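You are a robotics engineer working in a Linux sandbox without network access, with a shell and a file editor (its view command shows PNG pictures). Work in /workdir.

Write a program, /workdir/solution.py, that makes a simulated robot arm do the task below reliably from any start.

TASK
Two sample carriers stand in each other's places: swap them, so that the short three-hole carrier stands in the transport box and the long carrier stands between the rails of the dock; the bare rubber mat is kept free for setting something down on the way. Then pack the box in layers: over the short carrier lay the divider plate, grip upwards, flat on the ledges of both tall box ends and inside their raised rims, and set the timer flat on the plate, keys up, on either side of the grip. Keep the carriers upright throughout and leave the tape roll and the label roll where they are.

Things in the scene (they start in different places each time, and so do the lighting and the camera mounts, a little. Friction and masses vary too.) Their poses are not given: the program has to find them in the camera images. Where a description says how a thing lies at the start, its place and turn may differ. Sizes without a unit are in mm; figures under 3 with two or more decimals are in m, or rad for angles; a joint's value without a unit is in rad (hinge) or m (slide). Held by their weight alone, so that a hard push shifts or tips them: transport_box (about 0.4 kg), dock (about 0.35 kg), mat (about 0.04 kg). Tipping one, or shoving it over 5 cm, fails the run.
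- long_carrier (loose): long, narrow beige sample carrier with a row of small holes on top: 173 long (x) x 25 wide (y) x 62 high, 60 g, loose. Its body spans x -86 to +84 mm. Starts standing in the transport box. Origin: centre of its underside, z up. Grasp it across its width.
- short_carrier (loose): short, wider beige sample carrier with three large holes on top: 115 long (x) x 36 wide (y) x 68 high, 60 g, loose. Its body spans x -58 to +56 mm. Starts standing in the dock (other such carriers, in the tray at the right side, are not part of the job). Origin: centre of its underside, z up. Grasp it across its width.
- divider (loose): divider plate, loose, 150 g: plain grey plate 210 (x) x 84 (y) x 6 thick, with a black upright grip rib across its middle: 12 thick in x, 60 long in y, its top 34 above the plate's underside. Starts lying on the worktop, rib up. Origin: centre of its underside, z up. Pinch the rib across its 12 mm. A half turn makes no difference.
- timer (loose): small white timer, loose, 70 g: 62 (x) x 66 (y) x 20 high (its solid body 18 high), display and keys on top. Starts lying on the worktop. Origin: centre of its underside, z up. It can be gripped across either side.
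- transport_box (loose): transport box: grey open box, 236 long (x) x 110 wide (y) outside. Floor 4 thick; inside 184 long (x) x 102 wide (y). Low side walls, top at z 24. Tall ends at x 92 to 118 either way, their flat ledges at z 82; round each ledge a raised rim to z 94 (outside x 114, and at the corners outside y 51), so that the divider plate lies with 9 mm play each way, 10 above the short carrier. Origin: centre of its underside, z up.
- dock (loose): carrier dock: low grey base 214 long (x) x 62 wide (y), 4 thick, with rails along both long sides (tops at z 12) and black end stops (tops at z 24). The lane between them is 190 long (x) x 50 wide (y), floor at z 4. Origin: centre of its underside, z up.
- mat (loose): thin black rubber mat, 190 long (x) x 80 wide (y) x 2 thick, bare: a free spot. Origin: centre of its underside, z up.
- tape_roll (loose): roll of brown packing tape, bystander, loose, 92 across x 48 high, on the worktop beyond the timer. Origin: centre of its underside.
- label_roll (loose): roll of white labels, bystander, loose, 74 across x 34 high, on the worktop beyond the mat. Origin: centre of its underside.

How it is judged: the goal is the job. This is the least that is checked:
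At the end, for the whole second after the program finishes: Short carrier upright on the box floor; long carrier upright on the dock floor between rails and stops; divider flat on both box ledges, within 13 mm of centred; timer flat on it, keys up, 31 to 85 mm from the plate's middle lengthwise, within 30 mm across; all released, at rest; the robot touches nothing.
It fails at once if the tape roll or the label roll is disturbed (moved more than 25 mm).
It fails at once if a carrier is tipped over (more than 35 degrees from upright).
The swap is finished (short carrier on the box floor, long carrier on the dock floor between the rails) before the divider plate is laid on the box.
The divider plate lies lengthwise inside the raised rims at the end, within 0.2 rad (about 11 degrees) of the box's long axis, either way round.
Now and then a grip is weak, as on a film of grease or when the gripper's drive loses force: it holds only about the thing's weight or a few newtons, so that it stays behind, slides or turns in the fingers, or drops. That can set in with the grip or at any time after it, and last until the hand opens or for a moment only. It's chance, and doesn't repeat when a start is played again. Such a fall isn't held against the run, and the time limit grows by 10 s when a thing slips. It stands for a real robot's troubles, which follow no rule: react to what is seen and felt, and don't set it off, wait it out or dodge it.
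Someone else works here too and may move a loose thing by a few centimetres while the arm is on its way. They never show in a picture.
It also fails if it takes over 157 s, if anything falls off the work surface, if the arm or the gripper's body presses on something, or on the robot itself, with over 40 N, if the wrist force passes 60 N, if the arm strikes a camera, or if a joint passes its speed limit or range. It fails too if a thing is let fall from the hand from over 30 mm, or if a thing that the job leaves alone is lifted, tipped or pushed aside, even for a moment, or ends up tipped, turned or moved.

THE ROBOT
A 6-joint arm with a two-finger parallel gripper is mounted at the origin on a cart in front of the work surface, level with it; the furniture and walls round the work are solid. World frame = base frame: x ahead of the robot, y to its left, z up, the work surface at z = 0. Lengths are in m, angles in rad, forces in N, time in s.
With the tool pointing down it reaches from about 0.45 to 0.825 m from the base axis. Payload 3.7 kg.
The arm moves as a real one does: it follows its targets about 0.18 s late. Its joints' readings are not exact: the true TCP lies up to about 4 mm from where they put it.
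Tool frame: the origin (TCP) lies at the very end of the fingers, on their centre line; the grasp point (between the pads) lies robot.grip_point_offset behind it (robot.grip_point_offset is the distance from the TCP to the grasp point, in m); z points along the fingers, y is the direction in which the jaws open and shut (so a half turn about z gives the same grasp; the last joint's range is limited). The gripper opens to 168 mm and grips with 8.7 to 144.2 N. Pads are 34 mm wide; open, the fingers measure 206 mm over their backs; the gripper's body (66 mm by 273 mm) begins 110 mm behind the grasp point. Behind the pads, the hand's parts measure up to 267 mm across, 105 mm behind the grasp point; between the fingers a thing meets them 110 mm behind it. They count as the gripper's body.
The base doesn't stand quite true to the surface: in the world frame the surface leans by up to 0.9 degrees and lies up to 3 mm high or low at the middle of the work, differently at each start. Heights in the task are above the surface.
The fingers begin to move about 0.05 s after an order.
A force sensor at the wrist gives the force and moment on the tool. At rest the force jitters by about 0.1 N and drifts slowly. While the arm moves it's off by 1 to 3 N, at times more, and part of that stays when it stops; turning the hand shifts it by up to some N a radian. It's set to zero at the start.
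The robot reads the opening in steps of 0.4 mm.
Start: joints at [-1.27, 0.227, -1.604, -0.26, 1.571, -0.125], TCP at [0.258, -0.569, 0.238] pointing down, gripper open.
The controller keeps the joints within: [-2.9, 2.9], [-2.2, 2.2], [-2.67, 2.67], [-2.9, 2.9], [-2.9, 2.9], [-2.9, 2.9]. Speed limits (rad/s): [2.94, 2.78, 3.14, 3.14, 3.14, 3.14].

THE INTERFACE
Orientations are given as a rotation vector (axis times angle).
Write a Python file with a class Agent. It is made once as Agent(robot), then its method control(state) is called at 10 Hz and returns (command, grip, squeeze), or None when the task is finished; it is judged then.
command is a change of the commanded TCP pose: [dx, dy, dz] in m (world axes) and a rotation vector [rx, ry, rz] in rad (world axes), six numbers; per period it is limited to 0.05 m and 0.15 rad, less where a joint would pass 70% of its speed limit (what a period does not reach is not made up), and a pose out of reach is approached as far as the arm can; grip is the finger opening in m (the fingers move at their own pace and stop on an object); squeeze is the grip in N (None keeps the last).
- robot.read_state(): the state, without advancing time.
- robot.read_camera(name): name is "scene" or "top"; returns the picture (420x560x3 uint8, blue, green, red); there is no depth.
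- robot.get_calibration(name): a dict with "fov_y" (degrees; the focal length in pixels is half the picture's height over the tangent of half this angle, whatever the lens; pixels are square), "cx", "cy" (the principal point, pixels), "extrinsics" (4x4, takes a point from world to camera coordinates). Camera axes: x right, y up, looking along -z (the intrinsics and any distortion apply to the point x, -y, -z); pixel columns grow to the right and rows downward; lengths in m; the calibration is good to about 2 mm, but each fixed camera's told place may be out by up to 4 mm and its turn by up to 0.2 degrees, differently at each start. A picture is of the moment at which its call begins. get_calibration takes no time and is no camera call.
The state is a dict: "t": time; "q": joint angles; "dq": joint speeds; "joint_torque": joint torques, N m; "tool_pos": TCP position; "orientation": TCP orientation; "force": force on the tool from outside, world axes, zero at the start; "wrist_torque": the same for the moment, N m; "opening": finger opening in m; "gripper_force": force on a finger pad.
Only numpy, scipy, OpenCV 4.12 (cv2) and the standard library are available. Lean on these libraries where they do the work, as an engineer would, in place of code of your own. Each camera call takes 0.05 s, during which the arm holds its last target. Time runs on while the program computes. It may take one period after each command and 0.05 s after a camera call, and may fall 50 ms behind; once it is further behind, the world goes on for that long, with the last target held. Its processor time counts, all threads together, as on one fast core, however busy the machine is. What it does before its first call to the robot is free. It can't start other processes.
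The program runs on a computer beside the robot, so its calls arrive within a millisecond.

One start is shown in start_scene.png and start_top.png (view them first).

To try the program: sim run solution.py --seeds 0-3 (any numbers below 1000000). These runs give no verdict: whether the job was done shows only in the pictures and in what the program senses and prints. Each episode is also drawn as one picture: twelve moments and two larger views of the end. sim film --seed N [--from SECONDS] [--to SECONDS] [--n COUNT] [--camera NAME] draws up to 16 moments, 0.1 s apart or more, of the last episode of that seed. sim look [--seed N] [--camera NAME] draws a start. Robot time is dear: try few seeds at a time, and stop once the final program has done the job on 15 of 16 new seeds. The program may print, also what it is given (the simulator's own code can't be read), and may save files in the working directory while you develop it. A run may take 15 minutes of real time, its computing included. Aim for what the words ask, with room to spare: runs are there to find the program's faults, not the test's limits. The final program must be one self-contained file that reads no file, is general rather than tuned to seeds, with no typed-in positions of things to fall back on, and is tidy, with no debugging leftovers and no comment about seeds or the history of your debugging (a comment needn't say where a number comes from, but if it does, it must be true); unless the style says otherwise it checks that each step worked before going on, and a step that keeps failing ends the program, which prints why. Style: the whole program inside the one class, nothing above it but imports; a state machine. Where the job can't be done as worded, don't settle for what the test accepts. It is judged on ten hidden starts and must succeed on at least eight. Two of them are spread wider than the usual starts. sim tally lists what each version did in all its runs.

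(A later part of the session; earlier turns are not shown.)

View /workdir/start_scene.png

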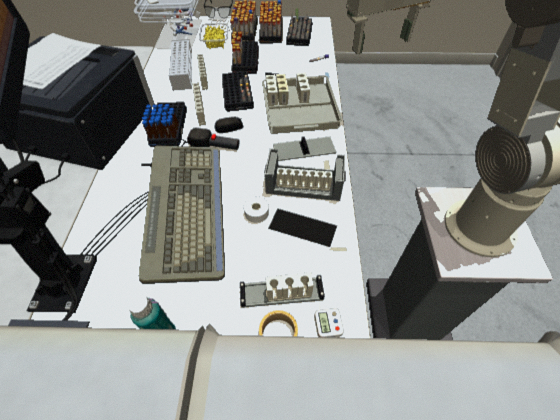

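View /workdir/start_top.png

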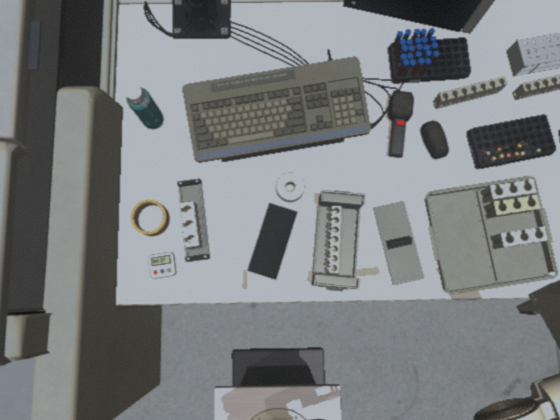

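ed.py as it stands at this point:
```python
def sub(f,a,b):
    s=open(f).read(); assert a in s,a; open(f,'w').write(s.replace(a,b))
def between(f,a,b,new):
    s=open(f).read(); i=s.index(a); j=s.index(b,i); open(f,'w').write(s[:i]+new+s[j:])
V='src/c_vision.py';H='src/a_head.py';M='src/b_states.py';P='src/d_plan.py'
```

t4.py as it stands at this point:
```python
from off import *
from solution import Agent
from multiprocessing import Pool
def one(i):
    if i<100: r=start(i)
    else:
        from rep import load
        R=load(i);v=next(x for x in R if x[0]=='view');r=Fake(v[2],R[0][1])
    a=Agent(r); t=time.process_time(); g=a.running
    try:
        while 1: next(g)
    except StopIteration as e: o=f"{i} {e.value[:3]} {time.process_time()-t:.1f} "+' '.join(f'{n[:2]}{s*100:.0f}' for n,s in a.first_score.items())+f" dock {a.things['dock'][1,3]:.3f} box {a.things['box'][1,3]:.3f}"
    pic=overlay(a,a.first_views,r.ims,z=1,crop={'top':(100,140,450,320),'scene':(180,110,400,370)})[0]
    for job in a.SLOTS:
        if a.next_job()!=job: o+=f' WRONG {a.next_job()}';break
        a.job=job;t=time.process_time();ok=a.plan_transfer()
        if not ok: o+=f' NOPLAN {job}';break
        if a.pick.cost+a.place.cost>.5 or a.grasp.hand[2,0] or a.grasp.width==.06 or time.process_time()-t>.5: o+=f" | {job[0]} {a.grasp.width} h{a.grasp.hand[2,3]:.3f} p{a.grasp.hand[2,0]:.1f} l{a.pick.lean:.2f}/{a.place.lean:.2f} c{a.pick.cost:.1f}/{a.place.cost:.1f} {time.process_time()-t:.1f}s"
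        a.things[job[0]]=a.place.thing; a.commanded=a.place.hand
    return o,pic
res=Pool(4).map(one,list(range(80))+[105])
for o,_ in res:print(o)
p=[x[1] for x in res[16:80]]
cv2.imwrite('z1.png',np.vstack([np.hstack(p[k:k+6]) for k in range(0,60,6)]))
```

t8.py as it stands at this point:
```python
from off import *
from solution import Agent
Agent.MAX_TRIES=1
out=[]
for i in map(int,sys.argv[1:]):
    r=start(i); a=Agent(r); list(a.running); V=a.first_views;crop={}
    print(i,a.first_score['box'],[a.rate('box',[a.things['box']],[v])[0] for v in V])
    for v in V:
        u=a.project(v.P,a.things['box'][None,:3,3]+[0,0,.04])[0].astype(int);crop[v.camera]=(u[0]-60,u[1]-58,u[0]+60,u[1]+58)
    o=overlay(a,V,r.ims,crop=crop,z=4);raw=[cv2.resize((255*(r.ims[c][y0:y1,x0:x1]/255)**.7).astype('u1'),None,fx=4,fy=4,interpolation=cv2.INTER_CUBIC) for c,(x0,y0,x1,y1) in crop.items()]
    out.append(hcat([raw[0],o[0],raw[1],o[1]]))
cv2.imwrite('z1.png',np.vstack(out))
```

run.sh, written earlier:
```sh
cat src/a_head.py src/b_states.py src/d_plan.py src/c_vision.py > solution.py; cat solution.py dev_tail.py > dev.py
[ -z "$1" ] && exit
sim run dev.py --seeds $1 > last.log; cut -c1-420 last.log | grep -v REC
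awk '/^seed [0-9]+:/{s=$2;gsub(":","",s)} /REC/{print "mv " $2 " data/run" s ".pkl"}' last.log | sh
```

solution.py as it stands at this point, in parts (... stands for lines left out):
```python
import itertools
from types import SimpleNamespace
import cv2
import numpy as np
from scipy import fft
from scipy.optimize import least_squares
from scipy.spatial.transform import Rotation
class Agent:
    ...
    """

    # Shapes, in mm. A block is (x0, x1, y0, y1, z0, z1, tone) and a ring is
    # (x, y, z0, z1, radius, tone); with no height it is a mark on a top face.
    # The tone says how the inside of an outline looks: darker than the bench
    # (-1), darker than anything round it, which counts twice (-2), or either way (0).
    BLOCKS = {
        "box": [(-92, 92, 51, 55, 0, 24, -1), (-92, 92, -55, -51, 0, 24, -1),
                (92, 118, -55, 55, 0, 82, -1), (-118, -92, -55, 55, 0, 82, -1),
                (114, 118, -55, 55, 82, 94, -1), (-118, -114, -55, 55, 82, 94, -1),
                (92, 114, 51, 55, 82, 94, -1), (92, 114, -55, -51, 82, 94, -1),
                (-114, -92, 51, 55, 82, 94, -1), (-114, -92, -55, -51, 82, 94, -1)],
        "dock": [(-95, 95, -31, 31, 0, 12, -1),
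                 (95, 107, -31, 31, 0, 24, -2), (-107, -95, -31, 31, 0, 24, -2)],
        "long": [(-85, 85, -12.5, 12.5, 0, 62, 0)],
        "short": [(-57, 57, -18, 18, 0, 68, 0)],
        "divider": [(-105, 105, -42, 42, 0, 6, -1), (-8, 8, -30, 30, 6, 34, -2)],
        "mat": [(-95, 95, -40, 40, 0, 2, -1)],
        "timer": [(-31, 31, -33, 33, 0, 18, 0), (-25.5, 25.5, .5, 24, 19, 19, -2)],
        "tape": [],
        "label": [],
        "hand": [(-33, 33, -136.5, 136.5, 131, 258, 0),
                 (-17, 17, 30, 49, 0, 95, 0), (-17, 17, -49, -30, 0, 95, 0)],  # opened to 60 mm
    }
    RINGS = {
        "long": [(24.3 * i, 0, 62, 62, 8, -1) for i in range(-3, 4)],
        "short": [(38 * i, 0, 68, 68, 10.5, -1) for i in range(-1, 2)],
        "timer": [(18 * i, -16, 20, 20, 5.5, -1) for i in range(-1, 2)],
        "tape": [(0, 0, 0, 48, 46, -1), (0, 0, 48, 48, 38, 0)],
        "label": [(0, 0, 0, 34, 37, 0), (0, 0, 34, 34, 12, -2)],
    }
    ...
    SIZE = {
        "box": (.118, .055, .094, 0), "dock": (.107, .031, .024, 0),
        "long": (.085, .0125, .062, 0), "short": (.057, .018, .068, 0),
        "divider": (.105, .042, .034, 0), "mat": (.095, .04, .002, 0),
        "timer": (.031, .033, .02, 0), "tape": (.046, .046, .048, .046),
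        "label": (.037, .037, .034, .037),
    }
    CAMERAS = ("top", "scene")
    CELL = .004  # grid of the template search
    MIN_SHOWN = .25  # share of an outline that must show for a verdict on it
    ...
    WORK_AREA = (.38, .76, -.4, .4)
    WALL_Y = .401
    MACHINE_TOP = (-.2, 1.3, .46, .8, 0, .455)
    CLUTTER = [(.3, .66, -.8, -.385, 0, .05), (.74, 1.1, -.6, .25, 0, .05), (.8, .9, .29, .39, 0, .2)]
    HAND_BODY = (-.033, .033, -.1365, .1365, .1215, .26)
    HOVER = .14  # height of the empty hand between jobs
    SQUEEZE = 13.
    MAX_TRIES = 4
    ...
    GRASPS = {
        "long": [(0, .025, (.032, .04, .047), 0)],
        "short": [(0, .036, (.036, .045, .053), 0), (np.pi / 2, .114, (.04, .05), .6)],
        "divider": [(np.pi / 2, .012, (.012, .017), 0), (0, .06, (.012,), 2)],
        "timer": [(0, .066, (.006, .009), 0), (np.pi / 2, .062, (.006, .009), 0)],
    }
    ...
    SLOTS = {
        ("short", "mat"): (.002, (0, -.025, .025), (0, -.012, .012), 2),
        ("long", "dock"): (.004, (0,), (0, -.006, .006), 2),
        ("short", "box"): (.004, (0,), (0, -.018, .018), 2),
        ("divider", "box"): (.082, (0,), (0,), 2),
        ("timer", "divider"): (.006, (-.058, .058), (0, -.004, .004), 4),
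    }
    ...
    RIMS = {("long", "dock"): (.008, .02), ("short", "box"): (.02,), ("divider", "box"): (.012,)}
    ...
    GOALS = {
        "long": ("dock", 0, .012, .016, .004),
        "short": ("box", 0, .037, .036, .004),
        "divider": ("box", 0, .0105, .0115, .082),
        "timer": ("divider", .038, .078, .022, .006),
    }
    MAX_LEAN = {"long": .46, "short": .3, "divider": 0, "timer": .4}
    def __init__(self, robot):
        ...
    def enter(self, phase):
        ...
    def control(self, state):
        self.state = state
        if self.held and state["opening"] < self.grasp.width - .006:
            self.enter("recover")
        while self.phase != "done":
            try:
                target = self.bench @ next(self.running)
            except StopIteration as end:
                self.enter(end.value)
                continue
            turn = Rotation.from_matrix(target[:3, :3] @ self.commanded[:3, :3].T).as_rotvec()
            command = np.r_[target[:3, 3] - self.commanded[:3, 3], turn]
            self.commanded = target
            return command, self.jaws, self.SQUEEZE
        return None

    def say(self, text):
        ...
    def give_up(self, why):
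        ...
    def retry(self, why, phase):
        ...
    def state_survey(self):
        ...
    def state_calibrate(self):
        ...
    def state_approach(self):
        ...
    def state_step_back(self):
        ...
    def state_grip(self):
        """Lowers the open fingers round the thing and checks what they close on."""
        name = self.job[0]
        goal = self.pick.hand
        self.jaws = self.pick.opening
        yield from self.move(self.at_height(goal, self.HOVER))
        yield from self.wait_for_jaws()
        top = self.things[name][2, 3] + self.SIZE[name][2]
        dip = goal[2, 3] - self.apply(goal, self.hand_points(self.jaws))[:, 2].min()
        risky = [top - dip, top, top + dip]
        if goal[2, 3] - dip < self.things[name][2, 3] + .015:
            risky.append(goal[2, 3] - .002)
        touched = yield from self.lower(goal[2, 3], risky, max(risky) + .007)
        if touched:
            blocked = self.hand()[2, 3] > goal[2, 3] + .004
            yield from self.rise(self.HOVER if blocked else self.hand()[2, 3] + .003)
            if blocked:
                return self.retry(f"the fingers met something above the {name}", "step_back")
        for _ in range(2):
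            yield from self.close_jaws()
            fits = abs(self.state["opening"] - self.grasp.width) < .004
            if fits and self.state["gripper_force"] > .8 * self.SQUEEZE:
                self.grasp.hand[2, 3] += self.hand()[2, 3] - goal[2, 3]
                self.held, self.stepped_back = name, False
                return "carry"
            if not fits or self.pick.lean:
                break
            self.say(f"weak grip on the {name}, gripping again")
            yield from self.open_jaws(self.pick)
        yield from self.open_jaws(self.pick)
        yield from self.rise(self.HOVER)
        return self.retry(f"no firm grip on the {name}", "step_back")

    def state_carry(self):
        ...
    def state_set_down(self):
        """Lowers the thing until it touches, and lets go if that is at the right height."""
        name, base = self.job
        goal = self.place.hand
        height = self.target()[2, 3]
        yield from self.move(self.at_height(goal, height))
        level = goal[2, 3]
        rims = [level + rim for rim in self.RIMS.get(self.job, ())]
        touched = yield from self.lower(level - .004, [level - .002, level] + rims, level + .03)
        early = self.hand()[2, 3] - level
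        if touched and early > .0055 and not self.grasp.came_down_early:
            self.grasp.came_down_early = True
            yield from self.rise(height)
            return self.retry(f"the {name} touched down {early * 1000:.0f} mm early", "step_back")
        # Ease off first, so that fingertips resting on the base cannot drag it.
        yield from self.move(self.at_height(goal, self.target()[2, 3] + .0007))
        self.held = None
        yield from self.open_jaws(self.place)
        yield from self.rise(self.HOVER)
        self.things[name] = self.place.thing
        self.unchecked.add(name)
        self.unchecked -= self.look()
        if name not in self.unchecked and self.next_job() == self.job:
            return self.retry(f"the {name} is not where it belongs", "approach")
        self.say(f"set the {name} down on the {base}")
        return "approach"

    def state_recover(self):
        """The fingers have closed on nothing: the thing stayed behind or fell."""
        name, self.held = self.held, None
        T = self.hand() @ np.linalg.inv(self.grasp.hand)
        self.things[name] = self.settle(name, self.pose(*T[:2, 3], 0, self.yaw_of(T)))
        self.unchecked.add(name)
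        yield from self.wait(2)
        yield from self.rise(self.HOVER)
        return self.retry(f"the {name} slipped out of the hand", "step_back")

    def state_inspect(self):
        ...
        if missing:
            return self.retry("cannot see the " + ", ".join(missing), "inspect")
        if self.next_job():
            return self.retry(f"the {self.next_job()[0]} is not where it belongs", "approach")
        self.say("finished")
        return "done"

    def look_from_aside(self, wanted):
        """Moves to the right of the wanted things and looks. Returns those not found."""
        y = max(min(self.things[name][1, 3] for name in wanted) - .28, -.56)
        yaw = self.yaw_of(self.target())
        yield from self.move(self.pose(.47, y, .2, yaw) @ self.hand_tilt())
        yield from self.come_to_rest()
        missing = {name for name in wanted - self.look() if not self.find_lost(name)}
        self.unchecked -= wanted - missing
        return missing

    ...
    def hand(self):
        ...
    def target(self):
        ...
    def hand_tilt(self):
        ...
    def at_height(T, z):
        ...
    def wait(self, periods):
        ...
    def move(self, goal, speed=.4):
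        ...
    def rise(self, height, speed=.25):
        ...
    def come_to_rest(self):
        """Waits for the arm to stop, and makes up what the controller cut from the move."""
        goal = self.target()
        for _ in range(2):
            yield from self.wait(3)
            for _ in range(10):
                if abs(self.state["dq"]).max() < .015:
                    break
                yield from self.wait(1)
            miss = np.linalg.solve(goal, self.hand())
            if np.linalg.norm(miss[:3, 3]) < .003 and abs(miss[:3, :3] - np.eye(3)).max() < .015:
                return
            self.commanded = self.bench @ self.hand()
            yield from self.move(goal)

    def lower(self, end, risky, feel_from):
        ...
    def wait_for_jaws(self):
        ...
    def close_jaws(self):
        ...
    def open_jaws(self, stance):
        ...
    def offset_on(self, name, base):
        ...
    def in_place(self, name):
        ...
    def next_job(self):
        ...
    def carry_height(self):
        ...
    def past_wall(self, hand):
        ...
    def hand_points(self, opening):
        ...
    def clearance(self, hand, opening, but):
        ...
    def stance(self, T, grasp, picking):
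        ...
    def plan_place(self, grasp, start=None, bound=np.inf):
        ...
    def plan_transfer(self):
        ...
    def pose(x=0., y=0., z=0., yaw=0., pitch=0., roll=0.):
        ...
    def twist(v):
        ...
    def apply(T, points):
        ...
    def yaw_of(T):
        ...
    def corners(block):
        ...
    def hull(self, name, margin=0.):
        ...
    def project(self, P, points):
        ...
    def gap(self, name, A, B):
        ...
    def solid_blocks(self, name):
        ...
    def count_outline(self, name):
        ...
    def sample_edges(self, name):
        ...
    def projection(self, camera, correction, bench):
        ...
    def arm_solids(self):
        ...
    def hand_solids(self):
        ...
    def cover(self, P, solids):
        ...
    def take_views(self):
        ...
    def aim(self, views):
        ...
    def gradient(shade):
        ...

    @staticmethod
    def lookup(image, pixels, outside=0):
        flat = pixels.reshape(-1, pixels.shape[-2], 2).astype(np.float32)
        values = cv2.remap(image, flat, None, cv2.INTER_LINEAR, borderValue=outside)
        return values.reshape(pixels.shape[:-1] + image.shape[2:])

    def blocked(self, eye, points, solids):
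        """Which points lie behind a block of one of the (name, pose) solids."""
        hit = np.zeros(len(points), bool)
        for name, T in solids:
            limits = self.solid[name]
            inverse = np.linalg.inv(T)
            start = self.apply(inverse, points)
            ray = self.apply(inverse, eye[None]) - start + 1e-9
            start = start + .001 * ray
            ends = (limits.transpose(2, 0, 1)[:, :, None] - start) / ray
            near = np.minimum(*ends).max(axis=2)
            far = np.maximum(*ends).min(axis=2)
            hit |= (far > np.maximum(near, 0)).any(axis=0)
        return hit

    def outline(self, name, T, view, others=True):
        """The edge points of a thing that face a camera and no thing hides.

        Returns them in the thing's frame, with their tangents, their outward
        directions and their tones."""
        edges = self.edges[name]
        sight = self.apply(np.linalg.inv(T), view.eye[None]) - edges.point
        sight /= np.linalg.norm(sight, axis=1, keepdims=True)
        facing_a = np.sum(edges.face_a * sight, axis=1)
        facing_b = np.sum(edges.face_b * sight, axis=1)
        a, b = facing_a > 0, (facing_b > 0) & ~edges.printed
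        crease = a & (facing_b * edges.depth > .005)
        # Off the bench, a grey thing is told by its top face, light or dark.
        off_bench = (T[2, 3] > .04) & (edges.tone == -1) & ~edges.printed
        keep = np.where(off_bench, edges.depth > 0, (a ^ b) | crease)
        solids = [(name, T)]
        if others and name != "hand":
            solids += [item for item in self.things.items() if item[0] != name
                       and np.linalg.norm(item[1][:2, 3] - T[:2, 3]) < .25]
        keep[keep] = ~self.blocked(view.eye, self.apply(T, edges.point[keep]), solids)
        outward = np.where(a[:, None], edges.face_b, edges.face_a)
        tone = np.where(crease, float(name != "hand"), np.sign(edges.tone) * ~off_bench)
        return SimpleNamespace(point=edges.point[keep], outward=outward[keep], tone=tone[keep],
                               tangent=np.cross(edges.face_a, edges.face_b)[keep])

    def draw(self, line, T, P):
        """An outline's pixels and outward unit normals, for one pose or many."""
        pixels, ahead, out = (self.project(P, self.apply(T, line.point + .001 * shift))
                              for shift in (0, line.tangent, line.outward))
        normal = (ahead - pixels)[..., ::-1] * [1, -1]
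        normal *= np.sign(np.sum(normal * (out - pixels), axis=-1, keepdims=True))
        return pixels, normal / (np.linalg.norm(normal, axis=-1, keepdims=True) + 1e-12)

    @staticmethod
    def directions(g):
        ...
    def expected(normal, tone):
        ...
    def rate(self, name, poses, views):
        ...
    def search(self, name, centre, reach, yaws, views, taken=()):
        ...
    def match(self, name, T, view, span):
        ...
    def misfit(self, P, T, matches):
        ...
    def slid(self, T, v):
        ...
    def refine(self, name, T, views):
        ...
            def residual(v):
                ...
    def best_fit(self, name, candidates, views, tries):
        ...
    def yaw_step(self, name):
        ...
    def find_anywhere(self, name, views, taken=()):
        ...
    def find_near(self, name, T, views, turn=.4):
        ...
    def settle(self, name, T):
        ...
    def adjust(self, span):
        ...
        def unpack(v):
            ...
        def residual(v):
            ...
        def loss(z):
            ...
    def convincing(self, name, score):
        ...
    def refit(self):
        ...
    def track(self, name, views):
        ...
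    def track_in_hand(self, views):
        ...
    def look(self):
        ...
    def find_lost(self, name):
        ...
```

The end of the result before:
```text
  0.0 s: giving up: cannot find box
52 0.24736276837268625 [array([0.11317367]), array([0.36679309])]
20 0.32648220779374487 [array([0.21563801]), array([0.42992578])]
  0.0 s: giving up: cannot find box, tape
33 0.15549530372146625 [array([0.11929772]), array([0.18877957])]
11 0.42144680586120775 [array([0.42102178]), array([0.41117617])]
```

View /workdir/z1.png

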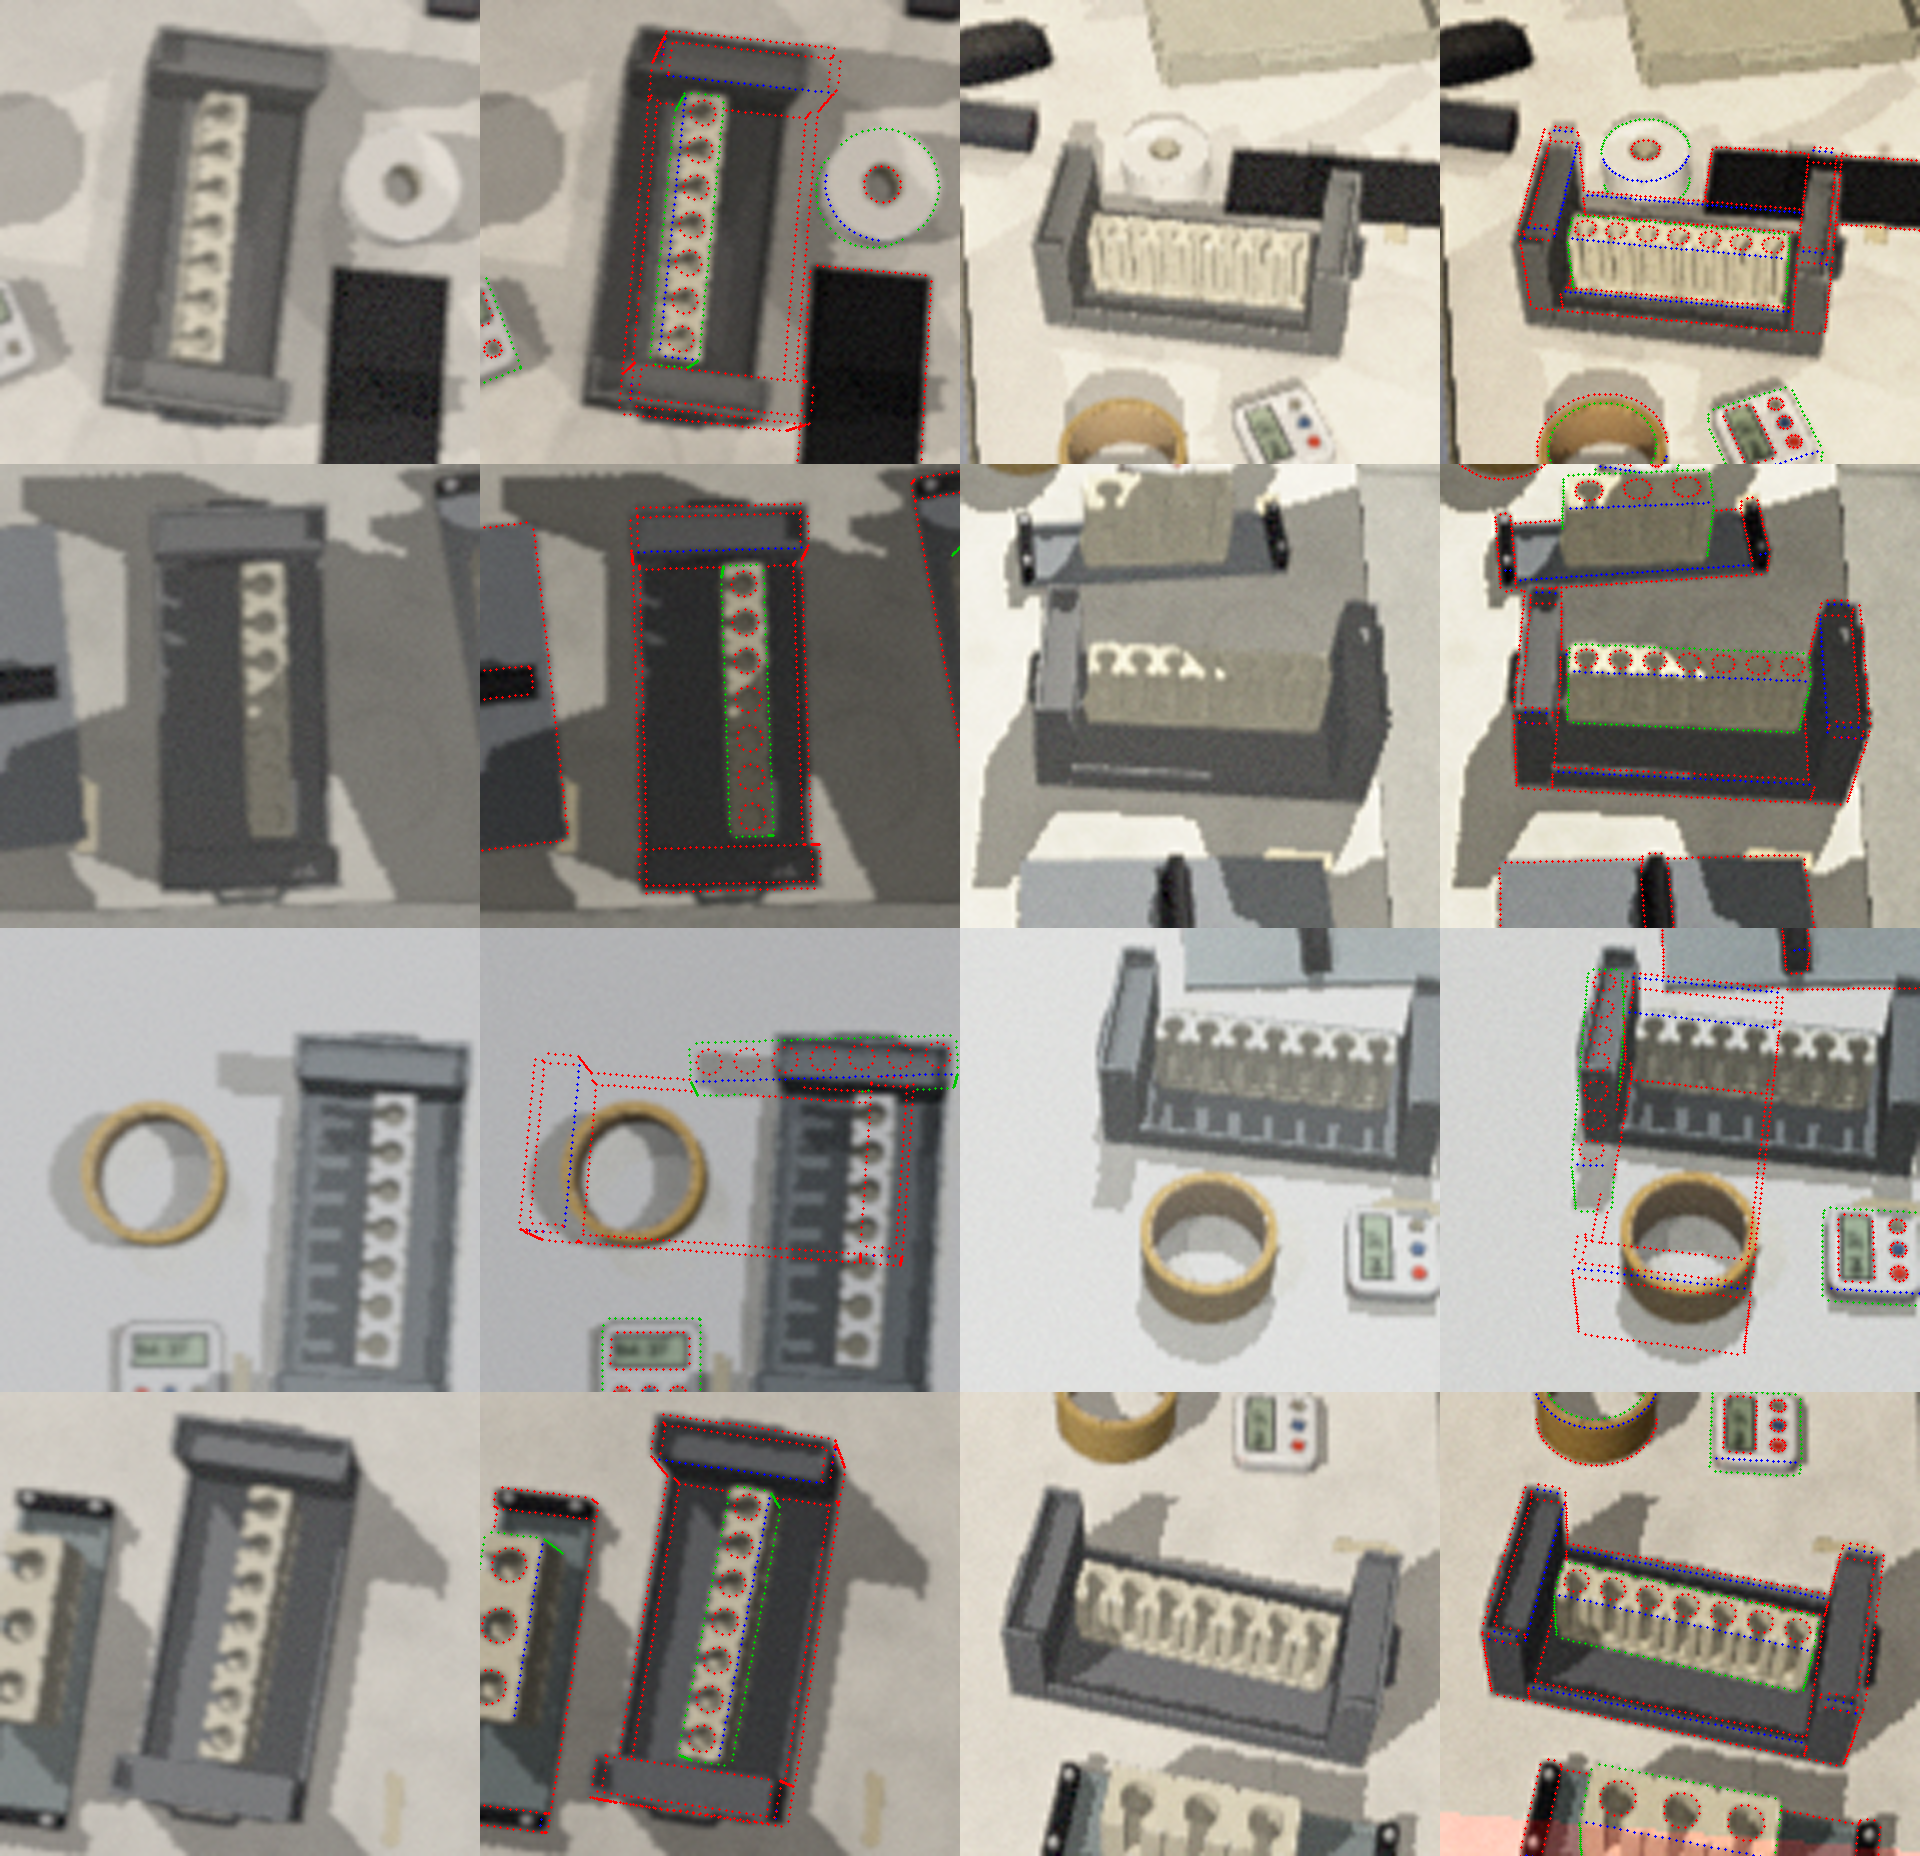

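```bash
cd /workdir; export OMP_NUM_THREADS=1 OPENBLAS_NUM_THREADS=1
python3 - <<'E'
from ed import *
sub(H,'''"box": [(-92, 92, 51, 55, 0, 24, -1),''','''"box": [(-92, 92, -51, 51, 0, 4, -1),
                (-92, 92, 51, 55, 0, 24, -1),''')
between(V,'    def blocked(','    def outline','''    def blocked(self, points, rays, solids):
        """Which rays from the points meet a block of one of the (name, pose) solids."""
        hit = np.zeros(len(points), bool)
        for name, T in solids:
            ray = rays @ T[:3, :3] + 1e-9
            start = (points - T[:3, 3]) @ T[:3, :3] + .001 * ray
            ends = (self.solid[name].transpose(2, 0, 1)[:, :, None] - start) / ray
            near = np.minimum(*ends).max(axis=2)
            far = np.maximum(*ends).min(axis=2)
            hit |= (far > np.maximum(near, 0)).any(axis=0)
        return hit

''')
between(V,'        # Off the bench, a grey','        return SimpleNamespace(point=edges.point[keep]','''        outward = np.where(a[:, None], edges.face_b, edges.face_a)
        grey = (edges.tone == -1) & ~edges.printed
        # Off the bench, a grey thing is told by its top face, light or dark.
        # On it, a grey edge counts only where the bench shows behind it.
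        off_bench = grey & (T[2, 3] > .04)
        keep = np.where(off_bench, edges.depth > 0, (a ^ b) | crease)
        rim = keep & grey & ~crease & ~off_bench
        keep[rim] = ~self.blocked((edges.point + .002 * outward)[rim], -sight[rim], [(name, np.eye(4))])
        solids = [(name, T)]
        if others and name != "hand":
            solids += [item for item in self.things.items() if item[0] != name
                       and np.linalg.norm(item[1][:2, 3] - T[:2, 3]) < .25]
        keep[keep] = ~self.blocked(self.apply(T, edges.point[keep]), sight[keep] @ T[:3, :3].T, solids)
        tone = np.where(crease, float(name != "hand"), np.sign(edges.tone) * ~off_bench)
''')
sub(M,'''            self.enter("recover")
''','''            self.enter("recover")
        elif (self.phase == "carry" and state["gripper_force"] < self.SQUEEZE / 2
              and np.linalg.norm((self.target() - self.pick.hand)[:2, 3]) < .02):
            self.enter("put_back")
''')
sub(M,'''    def state_recover''','''    def state_put_back(self):
        """The grip has lost its force during the lift: sets the thing back before it falls."""
        name = self.held
        level = self.pick.hand[2, 3]
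        yield from self.move(self.at_height(self.pick.hand, min(self.target()[2, 3], level + .015)))
        yield from self.lower(level, [level], level + .015)
        yield from self.let_go(self.pick)
        return self.retry(f"the grip on the {name} went weak", "approach")

    def state_recover''')
between(M,'        # Ease off first','        self.unchecked -= self.look()','        yield from self.let_go(self.place)\n')
sub(M,'''    def look_from_aside''','''    def let_go(self, stance):
        """Releases the held thing and withdraws. The thing then has to be seen again."""
        name = self.held
        # Ease off first, so that fingertips resting on the base cannot drag it.
        yield from self.rise(self.target()[2, 3] + .0007)
        self.held = None
        self.things[name] = stance.thing
        self.unchecked.add(name)
        yield from self.open_jaws(stance)
        yield from self.rise(self.HOVER)

    def look_from_aside''')
between(M,'        risky = [top - dip','        for _ in range(2):\n            yield from self.close_jaws','''        risky = [top - dip, top, top + dip]
        if goal[2, 3] - dip < self.things[name][2, 3] + .015:
            risky.append(goal[2, 3] - .002)
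            if self.job in self.tries:  # after a mishap the thing may lie higher than thought
                risky.extend(np.arange(goal[2, 3], top + .012, .007))
        if (yield from self.lower(goal[2, 3], risky, max(risky) + .007)):
            if self.hand()[2, 3] > max(top - .012, goal[2, 3] + .004):
                yield from self.rise(self.HOVER)
                return self.retry(f"the fingers met something above the {name}", "step_back")
            yield from self.rise(self.hand()[2, 3] + .003)
            yield from self.wait(2)
''')
sub(M,'self.grasp.hand[2, 3] += self.hand()[2, 3] - goal[2, 3]','self.grasp.hand[2, 3] += min(self.hand()[2, 3] - goal[2, 3], .004)')
E
sh run.sh; python3 t4.py | cut -d'|' -f1 | awk '{printf "%s %s %s %s %s %s %s %s; ", $1,$2,$5,$6,$7,$11,$12,$17; if(NR%3==0)print ""}'; python3 t8.py 52 20 33 11
```

View /workdir/z1.png

```text
0 cal di85 bo84 do89 lo63 sh60 ; 1 cal di93 bo82 do69 lo73 sh55 ; 2 cal di91 bo82 do89 lo67 sh64 ; 
3 cal di90 bo86 do85 lo68 sh60 ; 4 cal di86 bo87 do82 lo60 sh57 ; 5 cal di93 bo85 do85 lo55 sh62 ; 
6 cal di86 bo84 do88 lo70 sh45 ; 7 cal di85 bo86 do91 lo61 sh57 ; 8 cal di91 bo80 do91 lo67 sh55 ; 
9 cal di85 bo88 do86 lo63 sh50 ; 10 cal di90 bo83 do89 lo64 sh58 ; 11 cal di91 bo71 do82 lo71 sh69 ; 
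12 cal di91 bo87 do90 lo62 sh59 ; 13 cal di87 bo80 do86 lo71 sh55 ; 14 cal di85 bo84 do80 lo73 sh64 ; 
15 cal di91 bo85 do88 lo62 sh59 ; 16 cal di92 bo83 do81 lo66 sh55 ; 17 cal di91 bo86 do81 lo65 sh59 ; 
18 cal di91 bo83 do90 lo61 sh54 ; 19 cal di90 bo89 do89 lo65 sh58 ; 20 cal di87 bo72 do81 lo68 sh53 ; 
21 cal di92 bo70 do74 lo70 sh65 ; 22 cal di88 bo87 do83 lo66 sh58 ; 23 cal di85 bo88 do70 lo72 sh69 ; 
24 cal di82 bo85 do91 lo68 sh54 ; 25 cal di86 bo80 do90 lo68 sh52 ; 26 cal di89 bo83 do89 lo70 sh63 ; 
27 cal di88 bo80 do73 lo76 sh57 ; 28 cal di91 bo76 do80 lo64 sh61 ; 29 cal di83 bo85 do89 lo63 sh59 ; 
30 cal di90 bo81 do78 lo71 sh65 ; 31 cal di87 bo87 do91 lo62 sh55 ; 32 cal di86 bo87 do77 lo61 sh60 ; 
33 cal di87 bo84 do84 lo73 sh63 ; 34 cal di89 bo81 do89 lo67 sh62 ; 35 cal di90 bo85 do89 lo61 sh56 ; 
36 cal di92 bo86 do88 lo76 sh60 ; 37 cal di89 bo85 do87 lo64 sh54 ; 38 cal di89 bo87 do83 lo67 sh57 ; 
39 cal di92 bo88 do92 lo67 sh56 ; 40 cal di87 bo84 do83 lo57 sh56 ; 41 cal di90 bo84 do91 lo67 sh60 ; 
42 cal di88 bo87 do88 lo61 sh56 ; 43 cal di90 bo87 do87 lo78 sh60 ; 44 cal di93 bo88 do77 lo74 sh62 ; 
45 cal di89 bo79 do75 lo73 sh62 ; 46 cal di87 bo53 do85 lo71 sh58 ; 47 cal di92 bo82 do87 lo56 sh66 ; 
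48 cal di88 bo85 do86 lo59 sh60 ; 49 cal di90 bo85 do81 lo68 sh65 ; 50 cal di91 bo81 do90 lo72 sh59 ; 
51 cal di87 bo87 do82 lo69 sh58 ; 52 cal di89 bo44 do88 lo68 sh65 ; 53 cal di92 bo90 do90 lo74 sh48 ; 
54 cal di91 bo85 do87 lo71 sh53 ; 55 cal di92 bo86 do86 lo68 sh56 ; 56 cal di74 bo83 do87 lo79 sh62 ; 
57 cal di93 bo90 do85 lo65 sh49 ; 58 cal di92 bo87 do80 lo72 sh61 ; 59 cal di92 bo80 do90 lo64 sh58 ; 
60 cal di91 bo79 do75 lo77 sh71 ; 61 cal di90 bo82 do88 lo57 sh65 ; 62 cal di90 bo83 do84 lo66 sh59 ; 
63 cal di84 bo83 do83 lo75 sh62 ; 64 cal di91 bo84 do92 lo65 sh60 ; 65 cal di79 bo83 do86 lo75 sh56 ; 
66 cal di90 bo85 do91 lo68 sh60 ; 67 cal di90 bo80 do76 lo79 sh60 ; 68 cal di78 bo85 do89 lo79 sh61 ; 
69 cal di90 bo84 do90 lo63 sh56 ; 70 cal di90 bo83 do71 lo72 sh68 ; 71 cal di88 bo90 do77 lo77 sh66 ; 
72 cal di90 bo85 do90 lo71 sh57 ; 73 cal di90 bo86 do89 lo74 sh66 ; 74 cal di81 bo83 do88 lo69 sh57 ; 
75 cal di91 bo90 do90 lo73 sh56 ; 76 cal di90 bo86 do73 lo72 sh65 ; 77 cal di91 bo84 do81 lo66 sh59 ; 
78 cal di87 bo86 do90 lo66 sh51 ; 79 cal di90 bo88 do81 lo69 sh59 ; 105 cal di89 bo85 do91 lo58 sh57 ; 
52 0.44095096867766764 [array([0.8887618]), array([0.09330024])]
20 0.721206805565888 [array([0.74633988]), array([0.66330614])]
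33 0.8369414650802596 [array([0.8204248]), array([0.81351312])]
11 0.7115333528616753 [array([0.79182246]), array([0.62817804])]
```

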